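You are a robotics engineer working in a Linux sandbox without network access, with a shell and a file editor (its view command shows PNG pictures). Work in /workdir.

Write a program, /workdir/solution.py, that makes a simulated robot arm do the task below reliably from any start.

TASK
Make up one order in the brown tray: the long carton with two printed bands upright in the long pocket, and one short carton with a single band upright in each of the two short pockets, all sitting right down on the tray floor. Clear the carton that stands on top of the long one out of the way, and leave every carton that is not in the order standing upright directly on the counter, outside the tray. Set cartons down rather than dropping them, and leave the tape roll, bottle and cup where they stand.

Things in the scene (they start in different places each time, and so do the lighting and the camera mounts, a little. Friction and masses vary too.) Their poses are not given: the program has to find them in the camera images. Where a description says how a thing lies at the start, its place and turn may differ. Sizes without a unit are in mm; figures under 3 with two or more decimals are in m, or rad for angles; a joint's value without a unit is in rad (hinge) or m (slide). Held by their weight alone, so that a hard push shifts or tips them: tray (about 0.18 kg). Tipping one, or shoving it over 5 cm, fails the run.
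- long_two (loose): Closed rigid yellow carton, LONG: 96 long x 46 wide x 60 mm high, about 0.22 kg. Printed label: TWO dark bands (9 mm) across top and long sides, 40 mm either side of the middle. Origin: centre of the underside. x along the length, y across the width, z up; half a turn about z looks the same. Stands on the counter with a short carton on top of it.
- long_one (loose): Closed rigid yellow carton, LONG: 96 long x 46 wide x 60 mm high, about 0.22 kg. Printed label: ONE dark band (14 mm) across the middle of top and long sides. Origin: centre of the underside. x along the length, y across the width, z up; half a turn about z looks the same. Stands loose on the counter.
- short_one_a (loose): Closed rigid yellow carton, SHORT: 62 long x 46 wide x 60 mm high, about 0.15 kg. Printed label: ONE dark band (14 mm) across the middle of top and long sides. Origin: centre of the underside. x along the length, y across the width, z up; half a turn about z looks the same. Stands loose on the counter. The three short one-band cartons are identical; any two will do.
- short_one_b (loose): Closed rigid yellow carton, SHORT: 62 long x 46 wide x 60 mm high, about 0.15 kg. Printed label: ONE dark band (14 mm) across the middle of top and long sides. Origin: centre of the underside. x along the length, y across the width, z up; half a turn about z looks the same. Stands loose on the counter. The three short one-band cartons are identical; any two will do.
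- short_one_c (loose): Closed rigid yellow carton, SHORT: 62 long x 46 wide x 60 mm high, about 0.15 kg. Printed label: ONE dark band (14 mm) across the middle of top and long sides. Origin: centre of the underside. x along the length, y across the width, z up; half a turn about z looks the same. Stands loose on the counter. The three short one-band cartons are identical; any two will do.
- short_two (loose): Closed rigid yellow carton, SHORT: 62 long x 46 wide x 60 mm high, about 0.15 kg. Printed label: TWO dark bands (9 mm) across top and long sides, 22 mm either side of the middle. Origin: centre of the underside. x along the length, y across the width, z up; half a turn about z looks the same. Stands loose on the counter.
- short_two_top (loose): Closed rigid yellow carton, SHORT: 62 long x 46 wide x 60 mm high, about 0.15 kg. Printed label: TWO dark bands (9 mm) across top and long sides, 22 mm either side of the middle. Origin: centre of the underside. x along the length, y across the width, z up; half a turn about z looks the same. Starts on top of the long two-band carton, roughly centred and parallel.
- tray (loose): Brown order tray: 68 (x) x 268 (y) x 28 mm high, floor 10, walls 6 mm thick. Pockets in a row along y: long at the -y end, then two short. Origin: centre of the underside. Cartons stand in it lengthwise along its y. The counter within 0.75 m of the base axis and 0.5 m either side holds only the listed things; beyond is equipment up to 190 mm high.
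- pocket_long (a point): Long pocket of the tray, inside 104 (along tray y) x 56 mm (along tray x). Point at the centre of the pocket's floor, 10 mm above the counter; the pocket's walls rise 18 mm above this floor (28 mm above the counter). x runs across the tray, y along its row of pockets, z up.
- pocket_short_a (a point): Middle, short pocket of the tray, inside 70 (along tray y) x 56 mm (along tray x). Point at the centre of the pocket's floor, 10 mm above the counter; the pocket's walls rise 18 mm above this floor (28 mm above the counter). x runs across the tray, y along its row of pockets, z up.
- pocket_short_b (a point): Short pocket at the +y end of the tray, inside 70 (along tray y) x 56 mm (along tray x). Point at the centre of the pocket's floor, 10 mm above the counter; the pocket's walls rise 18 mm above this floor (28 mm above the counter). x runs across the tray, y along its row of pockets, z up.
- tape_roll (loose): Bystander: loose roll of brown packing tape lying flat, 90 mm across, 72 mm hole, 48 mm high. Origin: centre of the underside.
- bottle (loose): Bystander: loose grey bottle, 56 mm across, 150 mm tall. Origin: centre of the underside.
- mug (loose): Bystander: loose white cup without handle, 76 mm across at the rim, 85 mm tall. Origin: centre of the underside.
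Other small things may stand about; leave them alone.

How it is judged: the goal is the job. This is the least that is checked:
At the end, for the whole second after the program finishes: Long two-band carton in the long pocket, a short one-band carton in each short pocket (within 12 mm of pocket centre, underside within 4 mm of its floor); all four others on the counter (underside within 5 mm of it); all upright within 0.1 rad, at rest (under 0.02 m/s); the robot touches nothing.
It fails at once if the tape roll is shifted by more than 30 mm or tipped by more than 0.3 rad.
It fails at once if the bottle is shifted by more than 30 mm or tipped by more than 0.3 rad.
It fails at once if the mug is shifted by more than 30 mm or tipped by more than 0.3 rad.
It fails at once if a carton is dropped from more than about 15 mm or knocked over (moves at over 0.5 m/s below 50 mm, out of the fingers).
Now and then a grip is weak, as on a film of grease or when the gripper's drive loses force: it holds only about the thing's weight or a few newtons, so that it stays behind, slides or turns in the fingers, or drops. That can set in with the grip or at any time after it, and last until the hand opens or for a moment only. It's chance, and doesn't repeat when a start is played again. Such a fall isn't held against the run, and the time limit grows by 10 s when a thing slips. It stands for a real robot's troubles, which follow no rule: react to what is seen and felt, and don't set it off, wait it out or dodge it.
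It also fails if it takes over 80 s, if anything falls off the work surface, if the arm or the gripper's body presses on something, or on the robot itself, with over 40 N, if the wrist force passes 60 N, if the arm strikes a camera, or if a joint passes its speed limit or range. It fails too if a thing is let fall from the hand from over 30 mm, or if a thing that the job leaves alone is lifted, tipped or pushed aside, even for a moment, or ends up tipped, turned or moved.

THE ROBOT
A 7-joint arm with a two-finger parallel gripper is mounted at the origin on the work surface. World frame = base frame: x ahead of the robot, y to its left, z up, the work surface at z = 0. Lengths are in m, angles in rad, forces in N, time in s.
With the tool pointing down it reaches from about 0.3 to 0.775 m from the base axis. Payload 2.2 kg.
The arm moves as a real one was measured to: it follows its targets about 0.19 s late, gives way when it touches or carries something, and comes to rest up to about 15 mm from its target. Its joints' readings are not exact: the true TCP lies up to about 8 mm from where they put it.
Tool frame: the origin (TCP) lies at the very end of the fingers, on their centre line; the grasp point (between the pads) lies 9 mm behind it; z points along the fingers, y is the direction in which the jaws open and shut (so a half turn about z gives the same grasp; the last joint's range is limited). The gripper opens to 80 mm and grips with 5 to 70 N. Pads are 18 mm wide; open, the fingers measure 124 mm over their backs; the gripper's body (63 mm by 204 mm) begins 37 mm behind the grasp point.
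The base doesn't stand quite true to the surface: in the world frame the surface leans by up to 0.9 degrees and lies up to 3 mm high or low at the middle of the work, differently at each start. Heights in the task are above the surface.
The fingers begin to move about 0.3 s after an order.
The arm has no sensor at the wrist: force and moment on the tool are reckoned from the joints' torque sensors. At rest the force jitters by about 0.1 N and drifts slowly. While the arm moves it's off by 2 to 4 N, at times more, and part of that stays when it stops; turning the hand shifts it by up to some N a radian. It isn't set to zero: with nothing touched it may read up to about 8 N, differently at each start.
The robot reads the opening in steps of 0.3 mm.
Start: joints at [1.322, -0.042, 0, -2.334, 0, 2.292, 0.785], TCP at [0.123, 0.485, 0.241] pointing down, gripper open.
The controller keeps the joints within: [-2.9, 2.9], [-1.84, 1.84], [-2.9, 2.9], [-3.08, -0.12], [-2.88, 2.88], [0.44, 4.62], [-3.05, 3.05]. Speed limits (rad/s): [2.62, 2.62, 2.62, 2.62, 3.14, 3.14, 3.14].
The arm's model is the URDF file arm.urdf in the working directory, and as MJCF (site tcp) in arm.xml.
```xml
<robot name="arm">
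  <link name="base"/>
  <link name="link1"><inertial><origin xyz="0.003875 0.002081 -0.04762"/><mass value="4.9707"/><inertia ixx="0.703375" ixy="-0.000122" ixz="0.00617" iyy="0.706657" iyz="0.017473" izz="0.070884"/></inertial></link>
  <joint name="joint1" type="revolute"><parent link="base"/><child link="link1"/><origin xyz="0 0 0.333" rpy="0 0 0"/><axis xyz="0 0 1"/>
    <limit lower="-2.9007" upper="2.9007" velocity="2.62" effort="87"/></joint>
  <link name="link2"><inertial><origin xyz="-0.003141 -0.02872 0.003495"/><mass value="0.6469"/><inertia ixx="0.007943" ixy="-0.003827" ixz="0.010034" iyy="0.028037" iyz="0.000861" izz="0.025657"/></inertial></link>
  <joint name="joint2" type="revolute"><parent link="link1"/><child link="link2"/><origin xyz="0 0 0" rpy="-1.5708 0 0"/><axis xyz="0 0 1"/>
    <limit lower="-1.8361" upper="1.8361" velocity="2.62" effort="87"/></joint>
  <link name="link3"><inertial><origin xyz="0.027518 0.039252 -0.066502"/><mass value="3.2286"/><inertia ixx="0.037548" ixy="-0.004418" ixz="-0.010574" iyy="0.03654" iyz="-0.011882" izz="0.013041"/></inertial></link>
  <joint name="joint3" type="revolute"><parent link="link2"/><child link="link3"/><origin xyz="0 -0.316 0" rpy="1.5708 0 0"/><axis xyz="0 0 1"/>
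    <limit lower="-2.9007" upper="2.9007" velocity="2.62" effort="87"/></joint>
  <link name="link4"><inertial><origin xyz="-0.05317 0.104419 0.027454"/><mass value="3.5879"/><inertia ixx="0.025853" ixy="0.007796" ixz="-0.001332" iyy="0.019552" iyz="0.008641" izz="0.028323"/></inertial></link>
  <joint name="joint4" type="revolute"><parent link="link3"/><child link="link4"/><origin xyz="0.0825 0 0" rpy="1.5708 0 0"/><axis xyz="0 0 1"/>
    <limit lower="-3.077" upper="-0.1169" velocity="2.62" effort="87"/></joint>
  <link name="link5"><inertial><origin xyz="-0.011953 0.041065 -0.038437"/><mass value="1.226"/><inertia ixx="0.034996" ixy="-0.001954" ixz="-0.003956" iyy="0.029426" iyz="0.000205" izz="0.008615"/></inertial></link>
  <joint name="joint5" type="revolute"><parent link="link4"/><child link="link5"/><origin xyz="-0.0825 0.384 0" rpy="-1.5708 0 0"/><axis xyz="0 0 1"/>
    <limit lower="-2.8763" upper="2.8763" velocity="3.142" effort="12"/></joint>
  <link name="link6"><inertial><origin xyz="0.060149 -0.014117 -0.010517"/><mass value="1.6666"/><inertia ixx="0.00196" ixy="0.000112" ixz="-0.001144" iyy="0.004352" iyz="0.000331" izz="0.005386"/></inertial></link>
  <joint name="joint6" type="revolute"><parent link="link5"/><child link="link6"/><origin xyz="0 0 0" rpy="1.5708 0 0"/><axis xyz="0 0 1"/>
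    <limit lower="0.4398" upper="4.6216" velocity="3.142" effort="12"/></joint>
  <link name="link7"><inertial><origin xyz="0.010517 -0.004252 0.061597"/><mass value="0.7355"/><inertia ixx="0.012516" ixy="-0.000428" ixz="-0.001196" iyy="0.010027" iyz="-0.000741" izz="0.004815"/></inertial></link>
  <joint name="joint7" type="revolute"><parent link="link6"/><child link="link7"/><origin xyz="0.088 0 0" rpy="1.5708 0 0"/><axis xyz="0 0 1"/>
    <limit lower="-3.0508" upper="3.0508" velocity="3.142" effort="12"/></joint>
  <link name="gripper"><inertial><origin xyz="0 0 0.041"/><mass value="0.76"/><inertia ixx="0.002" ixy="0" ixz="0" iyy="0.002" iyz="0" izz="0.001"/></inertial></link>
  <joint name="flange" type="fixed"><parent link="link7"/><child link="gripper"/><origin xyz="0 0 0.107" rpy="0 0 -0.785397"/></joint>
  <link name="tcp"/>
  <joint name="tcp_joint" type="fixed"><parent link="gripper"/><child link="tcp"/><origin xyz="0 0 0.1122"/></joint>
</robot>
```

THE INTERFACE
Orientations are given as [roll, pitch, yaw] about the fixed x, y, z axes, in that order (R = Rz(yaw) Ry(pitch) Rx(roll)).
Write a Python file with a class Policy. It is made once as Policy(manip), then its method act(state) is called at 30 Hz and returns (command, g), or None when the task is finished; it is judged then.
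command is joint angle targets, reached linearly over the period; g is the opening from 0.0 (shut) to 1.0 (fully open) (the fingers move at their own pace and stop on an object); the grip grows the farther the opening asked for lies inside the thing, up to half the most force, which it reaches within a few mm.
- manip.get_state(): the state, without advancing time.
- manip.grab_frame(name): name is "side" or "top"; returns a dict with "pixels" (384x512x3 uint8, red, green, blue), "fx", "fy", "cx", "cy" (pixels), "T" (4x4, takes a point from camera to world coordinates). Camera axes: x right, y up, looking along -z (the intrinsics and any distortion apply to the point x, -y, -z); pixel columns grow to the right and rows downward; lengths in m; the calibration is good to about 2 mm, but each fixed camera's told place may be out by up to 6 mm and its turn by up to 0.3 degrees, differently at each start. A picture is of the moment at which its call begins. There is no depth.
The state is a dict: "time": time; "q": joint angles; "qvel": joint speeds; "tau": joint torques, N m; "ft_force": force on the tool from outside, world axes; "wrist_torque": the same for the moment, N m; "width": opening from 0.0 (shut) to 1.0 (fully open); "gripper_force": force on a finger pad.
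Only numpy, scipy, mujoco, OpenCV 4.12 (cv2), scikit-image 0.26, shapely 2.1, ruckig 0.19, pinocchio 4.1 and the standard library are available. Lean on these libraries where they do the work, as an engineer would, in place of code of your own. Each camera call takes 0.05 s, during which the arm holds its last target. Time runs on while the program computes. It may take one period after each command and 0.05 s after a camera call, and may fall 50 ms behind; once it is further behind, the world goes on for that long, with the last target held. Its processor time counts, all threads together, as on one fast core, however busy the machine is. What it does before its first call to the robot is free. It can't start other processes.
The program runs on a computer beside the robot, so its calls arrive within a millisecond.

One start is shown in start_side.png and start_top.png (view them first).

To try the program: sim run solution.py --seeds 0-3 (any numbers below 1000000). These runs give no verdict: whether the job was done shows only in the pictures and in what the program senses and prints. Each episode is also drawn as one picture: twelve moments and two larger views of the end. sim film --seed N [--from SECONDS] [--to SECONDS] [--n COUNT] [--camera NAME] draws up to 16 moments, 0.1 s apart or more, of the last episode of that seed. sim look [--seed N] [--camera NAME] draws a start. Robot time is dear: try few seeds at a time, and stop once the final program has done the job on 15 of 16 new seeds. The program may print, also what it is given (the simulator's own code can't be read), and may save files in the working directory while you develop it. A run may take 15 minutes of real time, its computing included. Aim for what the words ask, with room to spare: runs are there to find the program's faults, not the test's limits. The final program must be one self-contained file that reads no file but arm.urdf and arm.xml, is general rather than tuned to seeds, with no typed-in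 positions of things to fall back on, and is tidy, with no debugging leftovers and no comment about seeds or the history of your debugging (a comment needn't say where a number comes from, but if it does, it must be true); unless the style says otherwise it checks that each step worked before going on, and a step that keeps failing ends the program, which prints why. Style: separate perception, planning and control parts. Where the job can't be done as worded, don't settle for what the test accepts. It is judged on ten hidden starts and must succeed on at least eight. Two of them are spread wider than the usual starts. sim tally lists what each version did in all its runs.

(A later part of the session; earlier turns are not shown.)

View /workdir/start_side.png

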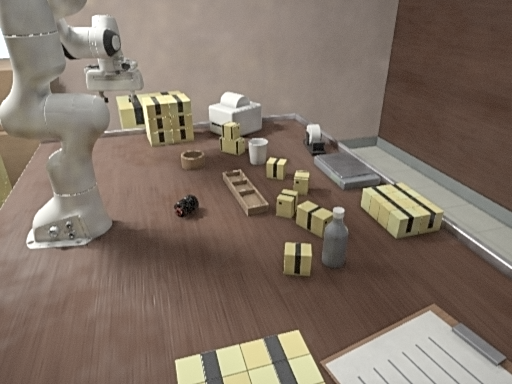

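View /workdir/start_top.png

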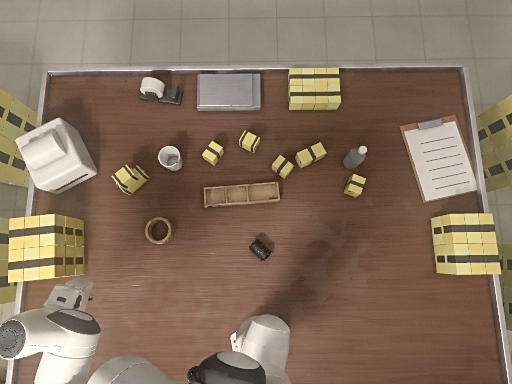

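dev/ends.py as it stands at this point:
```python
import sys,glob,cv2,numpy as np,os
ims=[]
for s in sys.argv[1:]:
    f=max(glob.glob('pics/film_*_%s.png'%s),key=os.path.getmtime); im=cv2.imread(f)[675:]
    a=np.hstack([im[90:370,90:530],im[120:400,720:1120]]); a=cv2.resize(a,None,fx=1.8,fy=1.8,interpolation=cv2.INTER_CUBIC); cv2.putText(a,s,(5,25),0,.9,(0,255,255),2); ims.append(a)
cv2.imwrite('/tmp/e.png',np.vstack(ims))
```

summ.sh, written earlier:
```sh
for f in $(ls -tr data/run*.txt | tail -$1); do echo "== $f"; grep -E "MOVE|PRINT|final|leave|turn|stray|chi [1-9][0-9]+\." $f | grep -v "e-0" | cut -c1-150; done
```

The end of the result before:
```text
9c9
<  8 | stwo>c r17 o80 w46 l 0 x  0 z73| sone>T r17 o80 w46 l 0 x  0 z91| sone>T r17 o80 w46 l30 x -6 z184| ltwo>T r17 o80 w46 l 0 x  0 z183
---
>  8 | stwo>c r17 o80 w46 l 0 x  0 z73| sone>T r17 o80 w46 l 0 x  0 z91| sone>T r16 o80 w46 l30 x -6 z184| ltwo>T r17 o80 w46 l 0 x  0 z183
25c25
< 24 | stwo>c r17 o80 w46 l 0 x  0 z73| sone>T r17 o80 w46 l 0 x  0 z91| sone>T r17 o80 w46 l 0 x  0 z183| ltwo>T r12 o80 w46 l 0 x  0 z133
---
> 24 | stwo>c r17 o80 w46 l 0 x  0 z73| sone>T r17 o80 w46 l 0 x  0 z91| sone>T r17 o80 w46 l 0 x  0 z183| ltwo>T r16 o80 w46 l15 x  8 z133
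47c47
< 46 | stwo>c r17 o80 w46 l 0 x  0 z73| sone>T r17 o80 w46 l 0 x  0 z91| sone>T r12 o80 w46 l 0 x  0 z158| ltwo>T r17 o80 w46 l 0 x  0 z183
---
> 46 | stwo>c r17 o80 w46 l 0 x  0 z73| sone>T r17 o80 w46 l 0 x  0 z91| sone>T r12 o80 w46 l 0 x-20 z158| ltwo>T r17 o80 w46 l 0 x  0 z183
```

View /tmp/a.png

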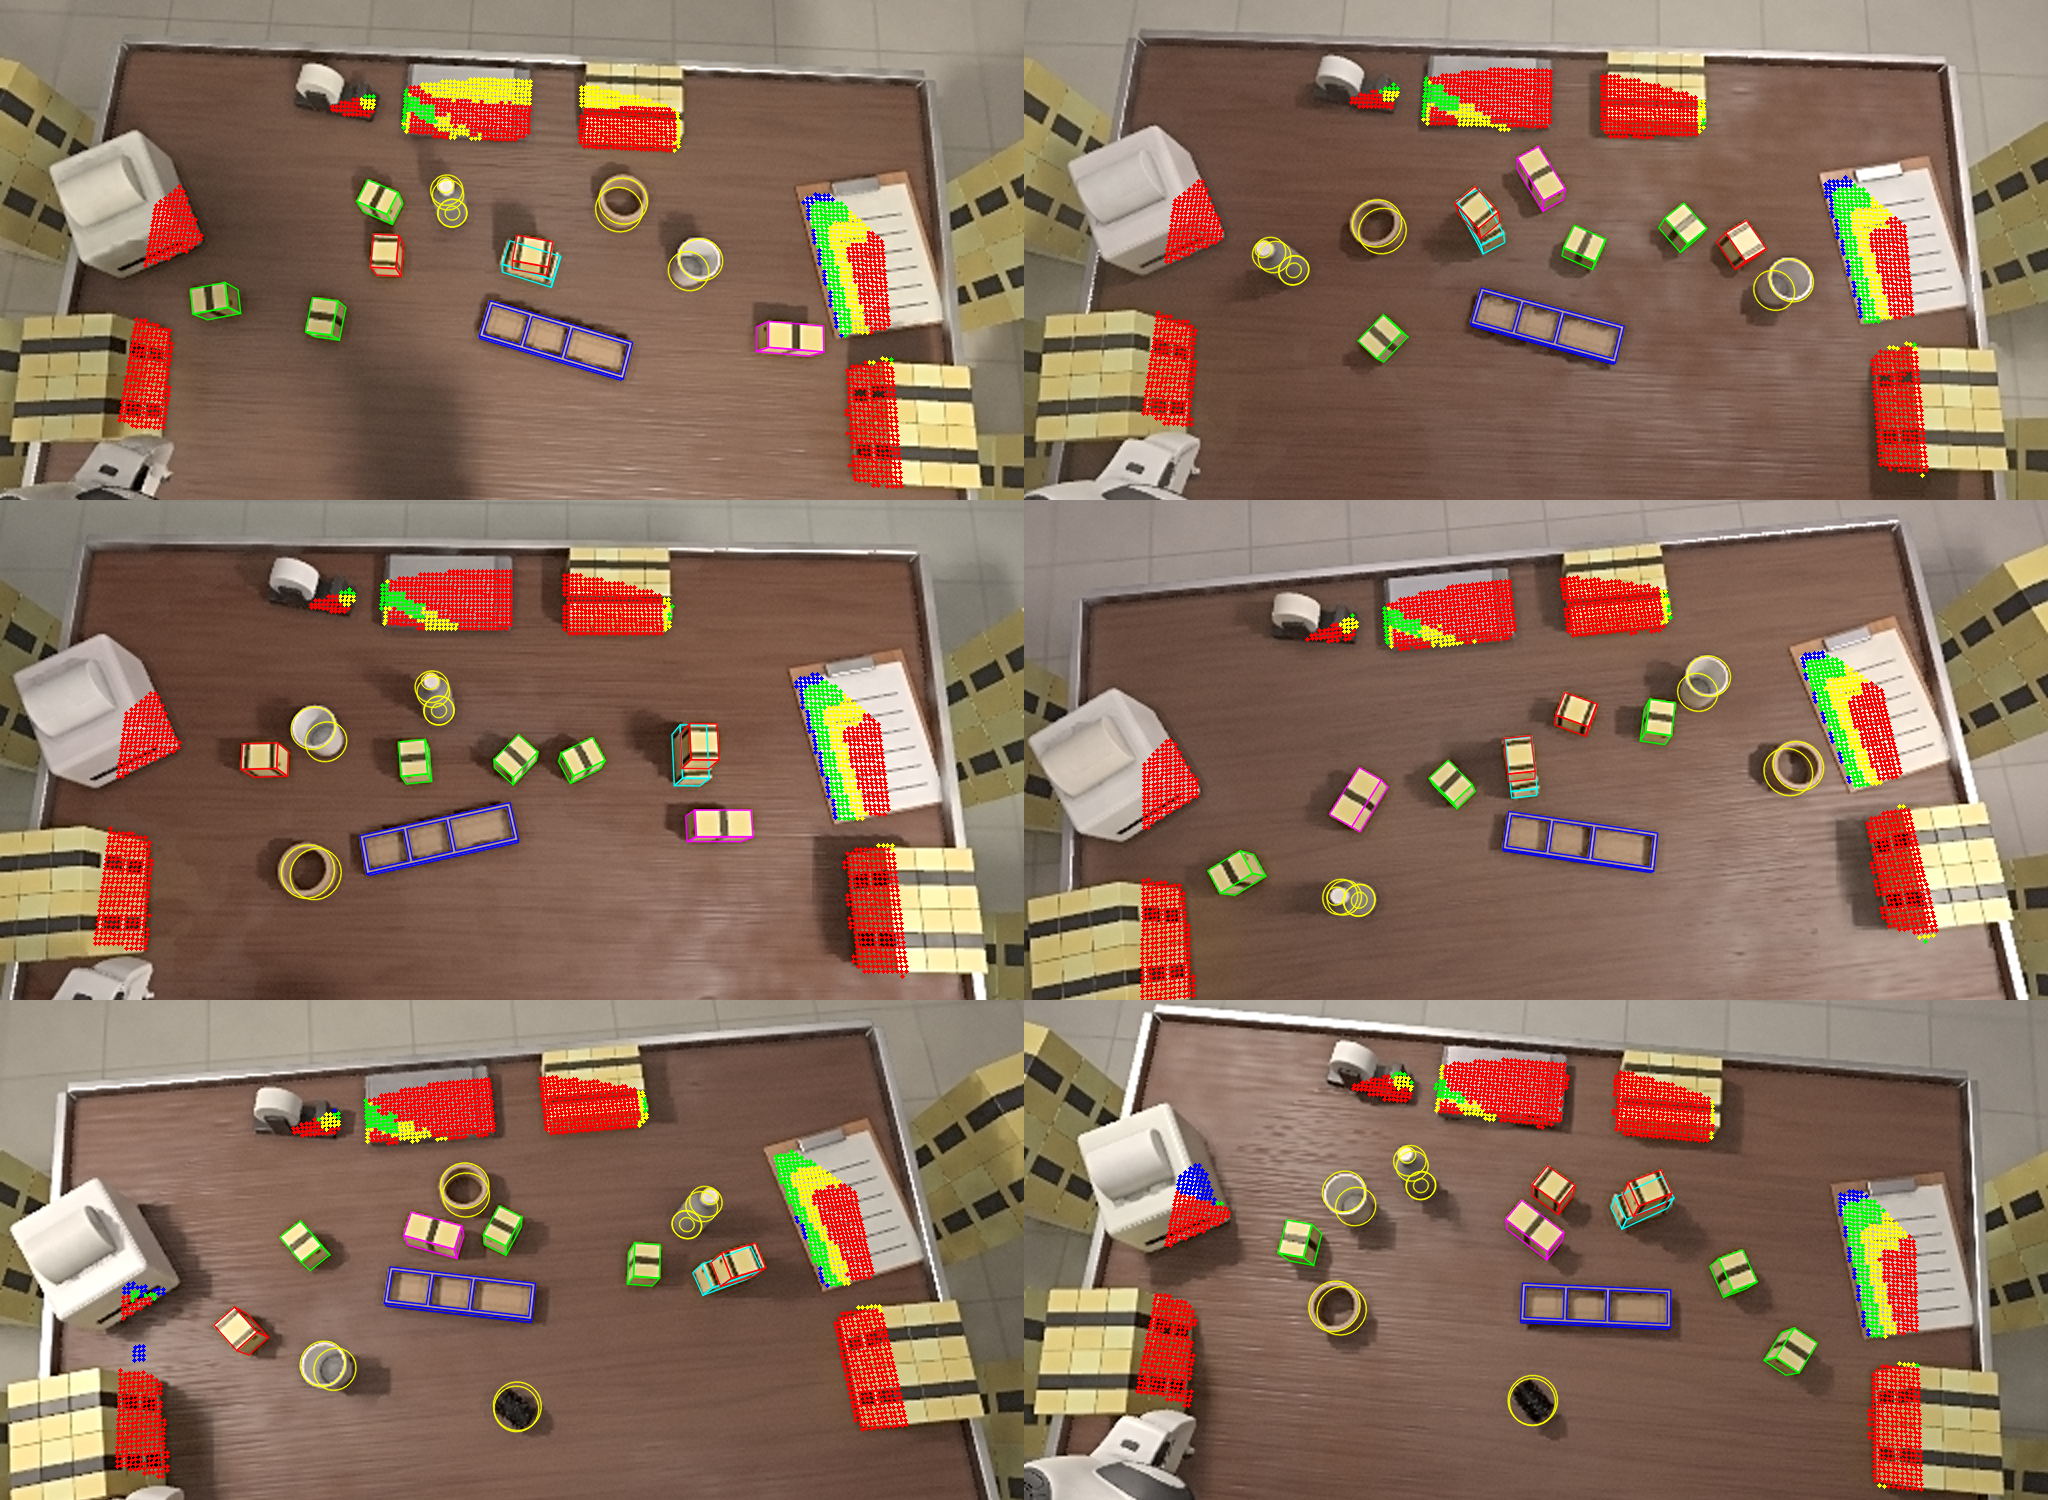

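```bash
cd /workdir && export OMP_NUM_THREADS=1; python dev/build.py; awk 'length>120' solution.py; sim run dev/dbg.py --seeds 101; sh dev/summ.sh 1; python dev/ends.py 101
```

View /tmp/e.png

```text
seed 101: ran (51.51 s, 1.61 s of it while the program computed)
  peaks (forces smoothed over 0.04 s; joint_speed as a share of its limit): {'wrist_N': 8.43, 'joint_speed': 0.64}
  printed:
    50.0 The order is complete.
    data/run_0.2240
seed 101 drawn, picture: /workdir/pics/film_36_101.png
1 run
== data/run_0.2240.txt
0.0 MOVE short_two [ 0.543 -0.434  0.09 ] -> [0.46 0.06 0.03] room 0.0170 merit 0.0170 0.08 0.08 [0.    0.    0.003]
9.0   hold turn 0.02099150241747946
11.4   leave: underside -0.0023
14.2 MOVE short_one [0.579 0.41  0.03 ] -> [0.585 0.097 0.04 ] room 0.0170 merit 0.0170 0.08 0.08 [0.    0.    0.003]
21.5   hold turn 0.12309891155481854
24.4   leave: underside -0.0001
26.9 MOVE short_one [ 0.609 -0.353  0.03 ] -> [0.589 0.021 0.04 ] room 0.0084 merit 0.0017 0.06 0.08 [-0.02   0.     0.003]
32.9   hold turn 0.007447275802563944
36.0   leave: underside -0.0001
38.5 MOVE long_two [ 0.544 -0.432  0.03 ] -> [ 0.593 -0.071  0.04 ] room 0.0145 merit -0.0081 0.08 0.08 [0.03  0.    0.017]
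44.5   hold turn 0.003362280282004227
47.6   leave: underside -0.0001
50.0    upd [0.57  1.022] chi 10.639295084027031 sd [0.277 0.272]
50.0 PRINT The order is complete.
50.0 final short_one [ 1.662 -1.372  0.   ]
50.0 final short_one [ 1.686 -1.937  0.   ]
50.0 final long_two [ 1.732 -1.705  0.   ]
```

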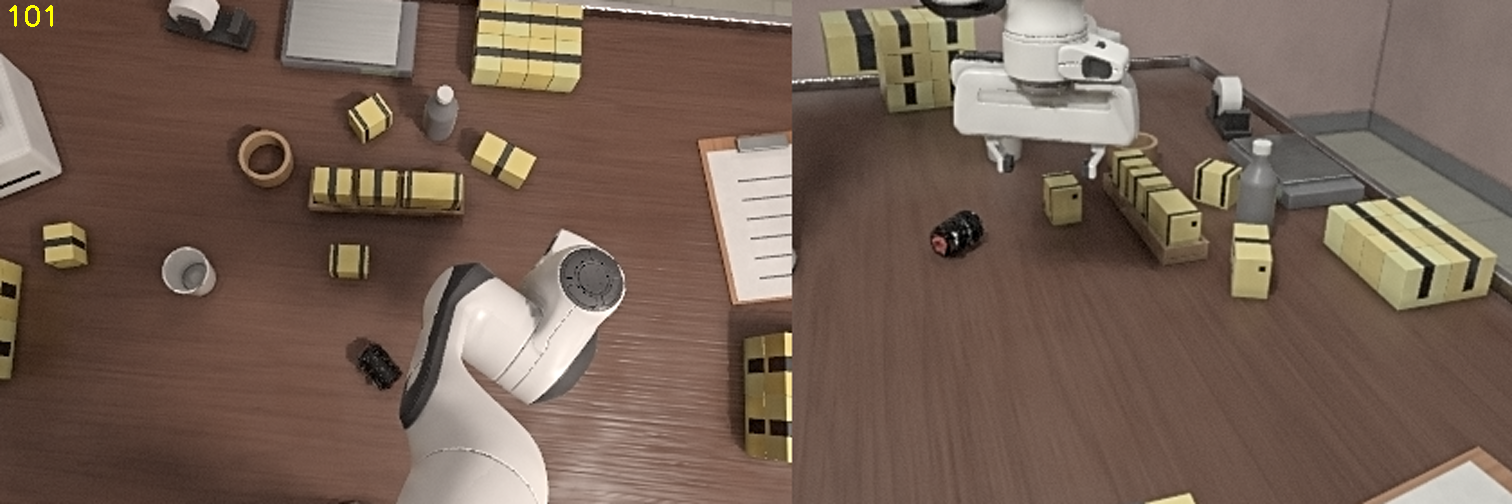

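```bash
cd /workdir && export OMP_NUM_THREADS=1; python dev/plan.py x | grep -c '!!!'; python - <<'E'
import ast,re,collections
src=open('solution.py').read(); t=ast.parse(src)
for f in ast.walk(t):
    if isinstance(f,ast.FunctionDef):
        st={n.id for n in ast.walk(f) if isinstance(n,ast.Name) and isinstance(n.ctx,ast.Store)}|{a.arg for a in f.args.args}
        u=st-{n.id for n in ast.walk(f) if isinstance(n,ast.Name) and isinstance(n.ctx,ast.Load)}-{'_','self'}
        if u: print(f.name,u)
w=collections.Counter(re.findall(r'[A-Za-z_]\w*',src))
names={n.name for n in ast.walk(t) if isinstance(n,(ast.FunctionDef,ast.ClassDef))}|{n.id for n in ast.walk(t) if isinstance(n,ast.Name)}|{a.asname or a.name for n in ast.walk(t) if isinstance(n,(ast.Import,ast.ImportFrom)) for a in n.names}
print([n for n in names if w[n]==1])
E
grep -niE "seed|debug|open\(" solution.py | grep -v "arm.open\|def open"; md5sum solution.py; sim run solution.py --seeds 104-107; python dev/ends.py 104 105 106 107
```

View /tmp/e.png

```text
5
['StopIteration', 'slice', 'staticmethod', 'map', 'act', 'Policy']
648847a64c4c1c95ed869e692a4100ff  solution.py
seed 104: stopped at 100.01 s: out of time (100.01 s, 2.2 s of it while the program computed)
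  peaks (forces smoothed over 0.04 s; joint_speed as a share of its limit): {'wrist_N': 12.04, 'joint_speed': 0.64}
  printed:
    The grip is weak; gripping again.
    The carton met the tray's rim; lining it up again.
    The carton met the tray's rim; lining it up again.
seed 105: ran (50.18 s, 1.78 s of it while the program computed)
  peaks (forces smoothed over 0.04 s; joint_speed as a share of its limit): {'wrist_N': 9.73, 'joint_speed': 0.61}
  printed:
    The carton has slipped in the fingers; allowing for that.
    The order is complete.
seed 106: ran (50.68 s, 1.18 s of it while the program computed)
  peaks (forces smoothed over 0.04 s; joint_speed as a share of its limit): {'wrist_N': 12.61, 'joint_speed': 0.61}
  printed:
    The order is complete.
seed 107: ran (48.73 s, 0.99 s of it while the program computed)
  peaks (forces smoothed over 0.04 s; joint_speed as a share of its limit): {'wrist_N': 10.12, 'joint_speed': 0.61}
  printed:
    The order is complete.
seed 104 drawn, picture: /workdir/pics/film_40_104.png
seed 105 drawn, picture: /workdir/pics/film_40_105.png
seed 106 drawn, picture: /workdir/pics/film_40_106.png
seed 107 drawn, picture: /workdir/pics/film_40_107.png
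4 run
```

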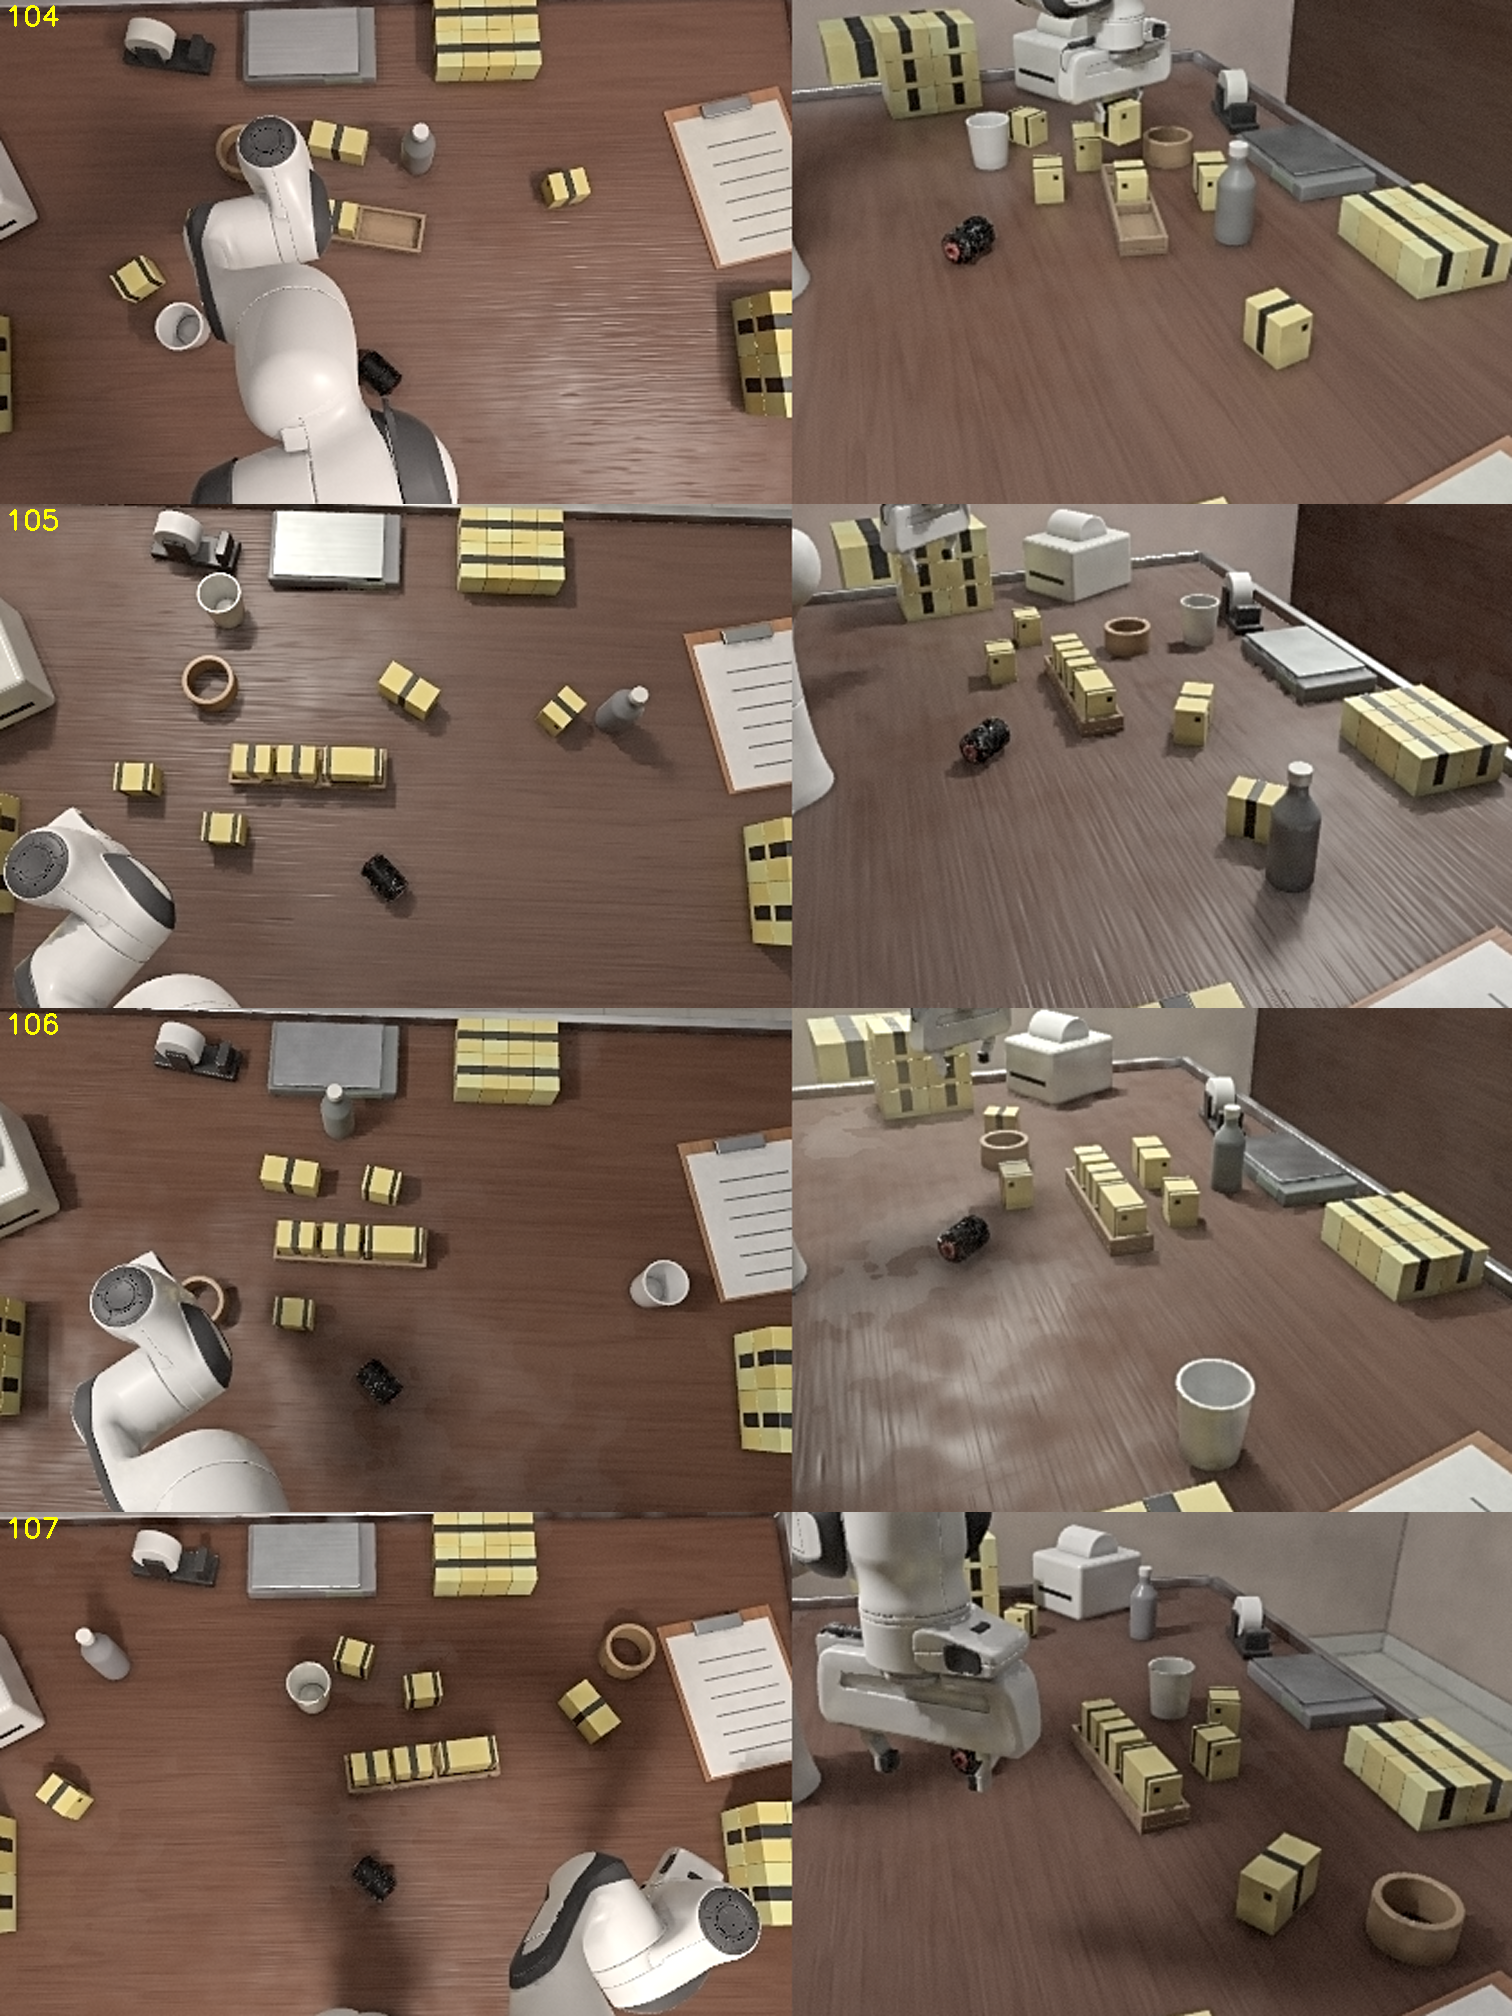

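```bash
cd /workdir && export OMP_NUM_THREADS=1; cp pics/film_40_104.png /tmp/f104.png; sim run dev/dbg.py --seeds 104; f=$(ls -t data/run*.txt|head -1); echo $f; cut -c1-150 $f | sed -n '/MOVE/,$p' | head -220
```

View /workdir/pics/film_40_104.png

```text
seed 104: ran (49.87 s, 1.27 s of it while the program computed)
  peaks (forces smoothed over 0.04 s; joint_speed as a share of its limit): {'wrist_N': 11.39, 'joint_speed': 0.64}
  printed:
    48.4 The order is complete.
    data/run_0.2684
seed 104 drawn, picture: /workdir/pics/film_41_104.png
1 run
data/run_0.2684.txt
0.0 MOVE short_two [ 0.484 -0.372  0.09 ] -> [0.44 0.14 0.03] room 0.0170 merit 0.0170 0.08 0.08 [0.    0.    0.003]
5.9    upd [0. 0.] chi 3.3192837730165485e-06 sd [0.001 0.001]
8.8   sight side short_two seen 0.45 misfit 0.19
8.8   sight side short_two seen 0.55 misfit 0.42
8.8   sight side short_two seen 0.45 misfit 0.19
8.8   sight side short_two seen 0.53 misfit 0.43
8.8   hold turn 0.03623516076455395
8.8    upd [1.042 0.76 ] chi 2.3901163707812723 sd [0.287 0.295]
9.9   sight side short_two seen 0.53 misfit 0.12
9.9    upd [1.931 0.003] chi 4.650380905853826 sd [0.555 0.558]
9.9   correct [  1.307  -3.04  -21.517]
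11.2   leave: underside 0.0006
11.2    upd [0.    0.    0.001] chi 0.11857416627425355 sd [0.001 0.001 0.001]
13.7   sight top short_two seen 0.99 misfit 0.20
13.7    upd [ 0.553 -0.557] chi 1.6193179339994845 sd [0.171 0.174]
13.7   sight side short_two seen 1.00 misfit 0.39
13.7    upd [-0.001  0.194] chi 0.6190920321477323 sd [0.183 0.175]
13.7   sight top long_two seen 0.99 misfit 0.20
13.7    upd [-0.919  0.182] chi 0.0280743367298303 sd [0.171 0.172]
13.7   sight side long_two seen 0.96 misfit 0.38
13.7    upd [0.011 0.126] chi 0.12076994025168927 sd [0.172 0.172]
13.7   sight top tray seen 1.00 misfit 0.49
13.7    upd [ 0.167 -0.068] chi 0.17710494172808813 sd [0.253 0.251]
13.7   sight side tray seen 0.95 misfit 0.44
13.7    upd [-0.17  -0.324] chi 1.449207400356636 sd [0.252 0.253]
13.7 MOVE short_one [0.584 0.314 0.03 ] -> [0.565 0.128 0.04 ] room 0.0170 merit 0.0170 0.08 0.08 [0.    0.    0.003]
17.4    upd [-0.  0.] chi 5.203260118603515e-07 sd [0.001 0.001]
19.0   sight side short_one seen 0.43 misfit 0.10
19.0   sight side short_one seen 0.48 misfit 0.37
19.0   sight side short_one seen 0.43 misfit 0.11
19.0   sight side short_one seen 0.49 misfit 0.40
19.0   hold turn 0.00694346583599638
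19.0    upd [-0.197  0.065] chi 0.20051749992988913 sd [0.286 0.287]
20.2   sight side short_one seen 0.47 misfit 0.11
20.2    upd [ 0.848 -0.075] chi 1.6029181160341295 sd [0.594 0.56 ]
20.2   correct [  0.422  -0.535 -39.874]
22.1   leave: underside -0.0002
22.1    upd [ 0.  0. -0.] chi 0.005901399550469619 sd [0.001 0.001 0.001]
24.3   sight top short_one seen 0.82 misfit 0.26
24.3    upd [ 0.36  -0.222] chi 0.8483654121226302 sd [0.173 0.176]
24.3   sight side short_one seen 0.58 misfit 0.16
24.3    upd [0.112 0.157] chi 0.10351984478673411 sd [0.582 0.576]
24.3   sight top tray seen 0.79 misfit 0.53
24.3    upd [ 0.041 -0.07 ] chi 0.040522140543044795 sd [0.258 0.252]
24.3   sight side tray seen 0.84 misfit 0.43
24.3    upd [-0.157 -0.227] chi 0.8128152063959974 sd [0.253 0.254]
24.3 MOVE short_one [ 0.632 -0.172  0.03 ] -> [0.551 0.054 0.04 ] room 0.0170 merit 0.0170 0.08 0.08 [0.    0.    0.003]
28.2    upd [-0.  0.] chi 1.3689696744996973e-07 sd [0.001 0.001]
30.4   sight side short_one seen 0.33 misfit 0.22
30.4   sight side short_one seen 0.42 misfit 0.57
30.4   sight side short_one seen 0.32 misfit 0.21
30.4   sight side short_one seen 0.42 misfit 0.60
30.4   hold turn 0.03820490592032927
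30.4    upd [0.024 0.343] chi 0.29489652257888876 sd [0.317 0.397]
31.8   sight side short_one seen 0.37 misfit 0.10
31.8    upd [-0.029 -0.226] chi 0.09705361795207322 sd [0.563 0.583]
31.8   correct [  0.057  -0.11  -39.717]
33.5   leave: underside 0.0003
33.5    upd [0. 0. 0.] chi 0.05226531065984019 sd [0.001 0.001 0.001]
36.2   sight top short_one seen 0.79 misfit 0.24
36.2    upd [-0.181 -0.184] chi 0.4770155537674715 sd [0.173 0.175]
36.2   sight side short_one seen 0.40 misfit 0.16
36.2    upd [-0.387 -2.611] chi 12.773241016754149 sd [0.563 0.727]
36.2   sight top tray seen 0.61 misfit 0.45
36.2    upd [ 0.017 -0.108] chi 0.07459748482251331 sd [0.256 0.252]
36.2   sight side tray seen 0.70 misfit 0.41
36.2    upd [-0.004 -0.07 ] chi 0.05851697937824843 sd [0.254 0.254]
36.2 MOVE long_two [ 0.487 -0.375  0.03 ] -> [ 0.534 -0.038  0.04 ] room 0.0122 merit 0.0046 0.08 0.08 [0.018 0.    0.003]
40.6    upd [-0.  0.] chi 2.257550450542508e-06 sd [0.001 0.001]
42.7   sight side long_two seen 0.46 misfit 0.14
42.7   sight side long_two seen 0.57 misfit 0.41
42.7   sight side long_two seen 0.46 misfit 0.15
42.7   sight side long_two seen 0.57 misfit 0.41
42.7   hold turn 0.014647609706360927
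42.7    upd [ 0.256 -0.556] chi 1.2464072421983086 sd [0.281 0.286]
44.1   sight side long_two seen 0.54 misfit 0.13
44.1    upd [-0.097 -0.129] chi 0.05884698110370995 sd [0.554 0.559]
44.1   correct [  0.284   0.205 -39.841]
46.0   leave: underside -0.0006
46.0    upd [ 0.  0. -0.] chi 0.10584581068391892 sd [0.001 0.001 0.001]
48.4   sight top long_two seen 0.86 misfit 0.24
48.4    upd [-0.004 -0.135] chi 0.17425059291072625 sd [0.171 0.173]
48.4   sight side long_two seen 0.50 misfit 0.16
48.4    upd [-0.182 -0.136] chi 0.12976317652203326 sd [0.56  0.652]
48.4   sight top tray seen 0.32 misfit 0.49
48.4    upd [ 0.231 -0.057] chi 0.3074571482747911 sd [0.277 0.255]
48.4   sight side tray seen 0.43 misfit 0.43
48.4    upd [0.104 0.092] chi 0.18342024973682303 sd [0.257 0.26 ]
48.4 PRINT The order is complete.
48.4 cal [-6.291 -9.539  1.103  2.679  2.595  2.343 -5.997  1.357 -2.93   0.216  1.848 -1.768  1.141 -0.533 -3.108 -1.681  2.895 -2.168  1.153 -0.184 
48.4 final short_one [1.105 1.207 0.   ]
48.4 final short_one [ 1.4   -0.913  0.   ]
48.4 final long_two [ 1.475 -0.565  0.   ]
```

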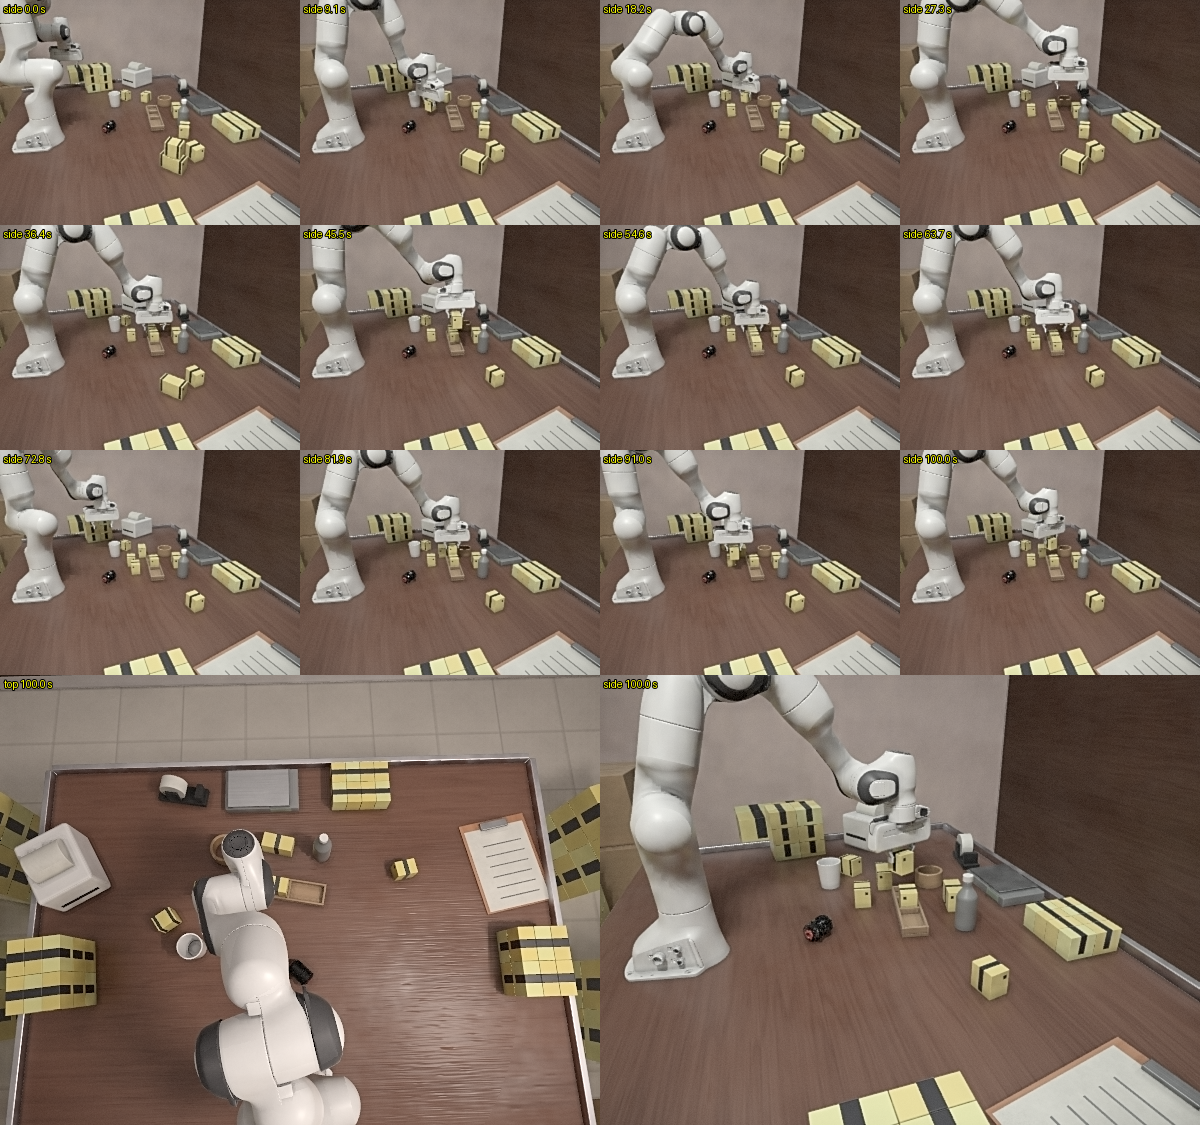

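```bash
cd /workdir && python - <<'E'
import cv2,numpy as np
a=cv2.imread('/tmp/f104.png'); b=cv2.imread('pics/film_41_104.png')
R=lambda x,k:cv2.resize(x,None,fx=k,fy=k,interpolation=cv2.INTER_CUBIC)
t=[R(a[r*225+65:r*225+145,c*300+110:c*300+200],5) for r in range(3) for c in range(4)]
rows=[np.hstack(t[4:8]),np.hstack(t[8:12])]
e=[R(x[830:920,250:340],5)[:400] for x in (a,b)]+[R(x[850:940,850:940],5) [50:] for x in (a,b)]
cv2.imwrite('/tmp/a.png',np.vstack(rows+[np.hstack(e)]))
E
ls -la pics | tail -5; sim tally | tail -12
```

View /tmp/a.png

```text
-rw-r--r-- 1 agent agent  277578 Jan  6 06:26 look_6.png
-rw-r--r-- 1 agent agent  260350 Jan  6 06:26 look_7.png
-rw-r--r-- 1 agent agent  272734 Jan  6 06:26 look_8.png
-rw-r--r-- 1 agent agent  275364 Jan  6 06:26 look_9.png
-rw-r--r-- 1 agent agent  642293 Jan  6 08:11 part_0_101.png
version 3, dev/grab.py: 8 runs, on seeds 1-8; peak wrist force 0 N, highest fall 0 mm, largest shift of a thing to be left alone 0 mm
version 4, dev/dbg.py: 1 runs, on seeds 0; peak wrist force 9 N, highest fall 139 mm, largest shift of a thing to be left alone 0 mm
version 5, dev/dbg.py: 1 runs, on seeds 0; peak wrist force 9 N, highest fall 0 mm, largest shift of a thing to be left alone 0 mm
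version 6, dev/dbg.py: 4 runs, on seeds 2-5; peak wrist force 12 N, highest fall 1 mm, largest shift of a thing to be left alone 0 mm
version 7, dev/dbg.py: 6 runs, on seeds 23-24,27,32,41,53; peak wrist force 12 N, highest fall 1 mm, largest shift of a thing to be left alone 0 mm
version 8, dev/ta.py: 1 runs, on seeds 7; peak wrist force 11 N, highest fall 0 mm, largest shift of a thing to be left alone 0 mm
version 9, dev/tb.py: 1 runs, on seeds 1; peak wrist force 10 N, highest fall 0 mm, largest shift of a thing to be left alone 0 mm
version 10, dev/dbg.py: 4 runs, on seeds 90-92,101; peak wrist force 24 N, highest fall 0 mm, largest shift of a thing to be left alone 0 mm
version 11, dev/tc.py: 2 runs, on seeds 93-94; peak wrist force 11 N, highest fall 56 mm, largest shift of a thing to be left alone 0 mm
version 12, solution.py: 4 runs, on seeds 100-103; peak wrist force 24 N, highest fall 0 mm, largest shift of a thing to be left alone 0 mm
version 13, dev/dbg.py: 2 runs, on seeds 101,104; peak wrist force 11 N, highest fall 0 mm, largest shift of a thing to be left alone 0 mm
version 14, solution.py as it stands: 4 runs, on seeds 104-107; peak wrist force 13 N, highest fall 1 mm, largest shift of a thing to be left alone 0 mm
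```

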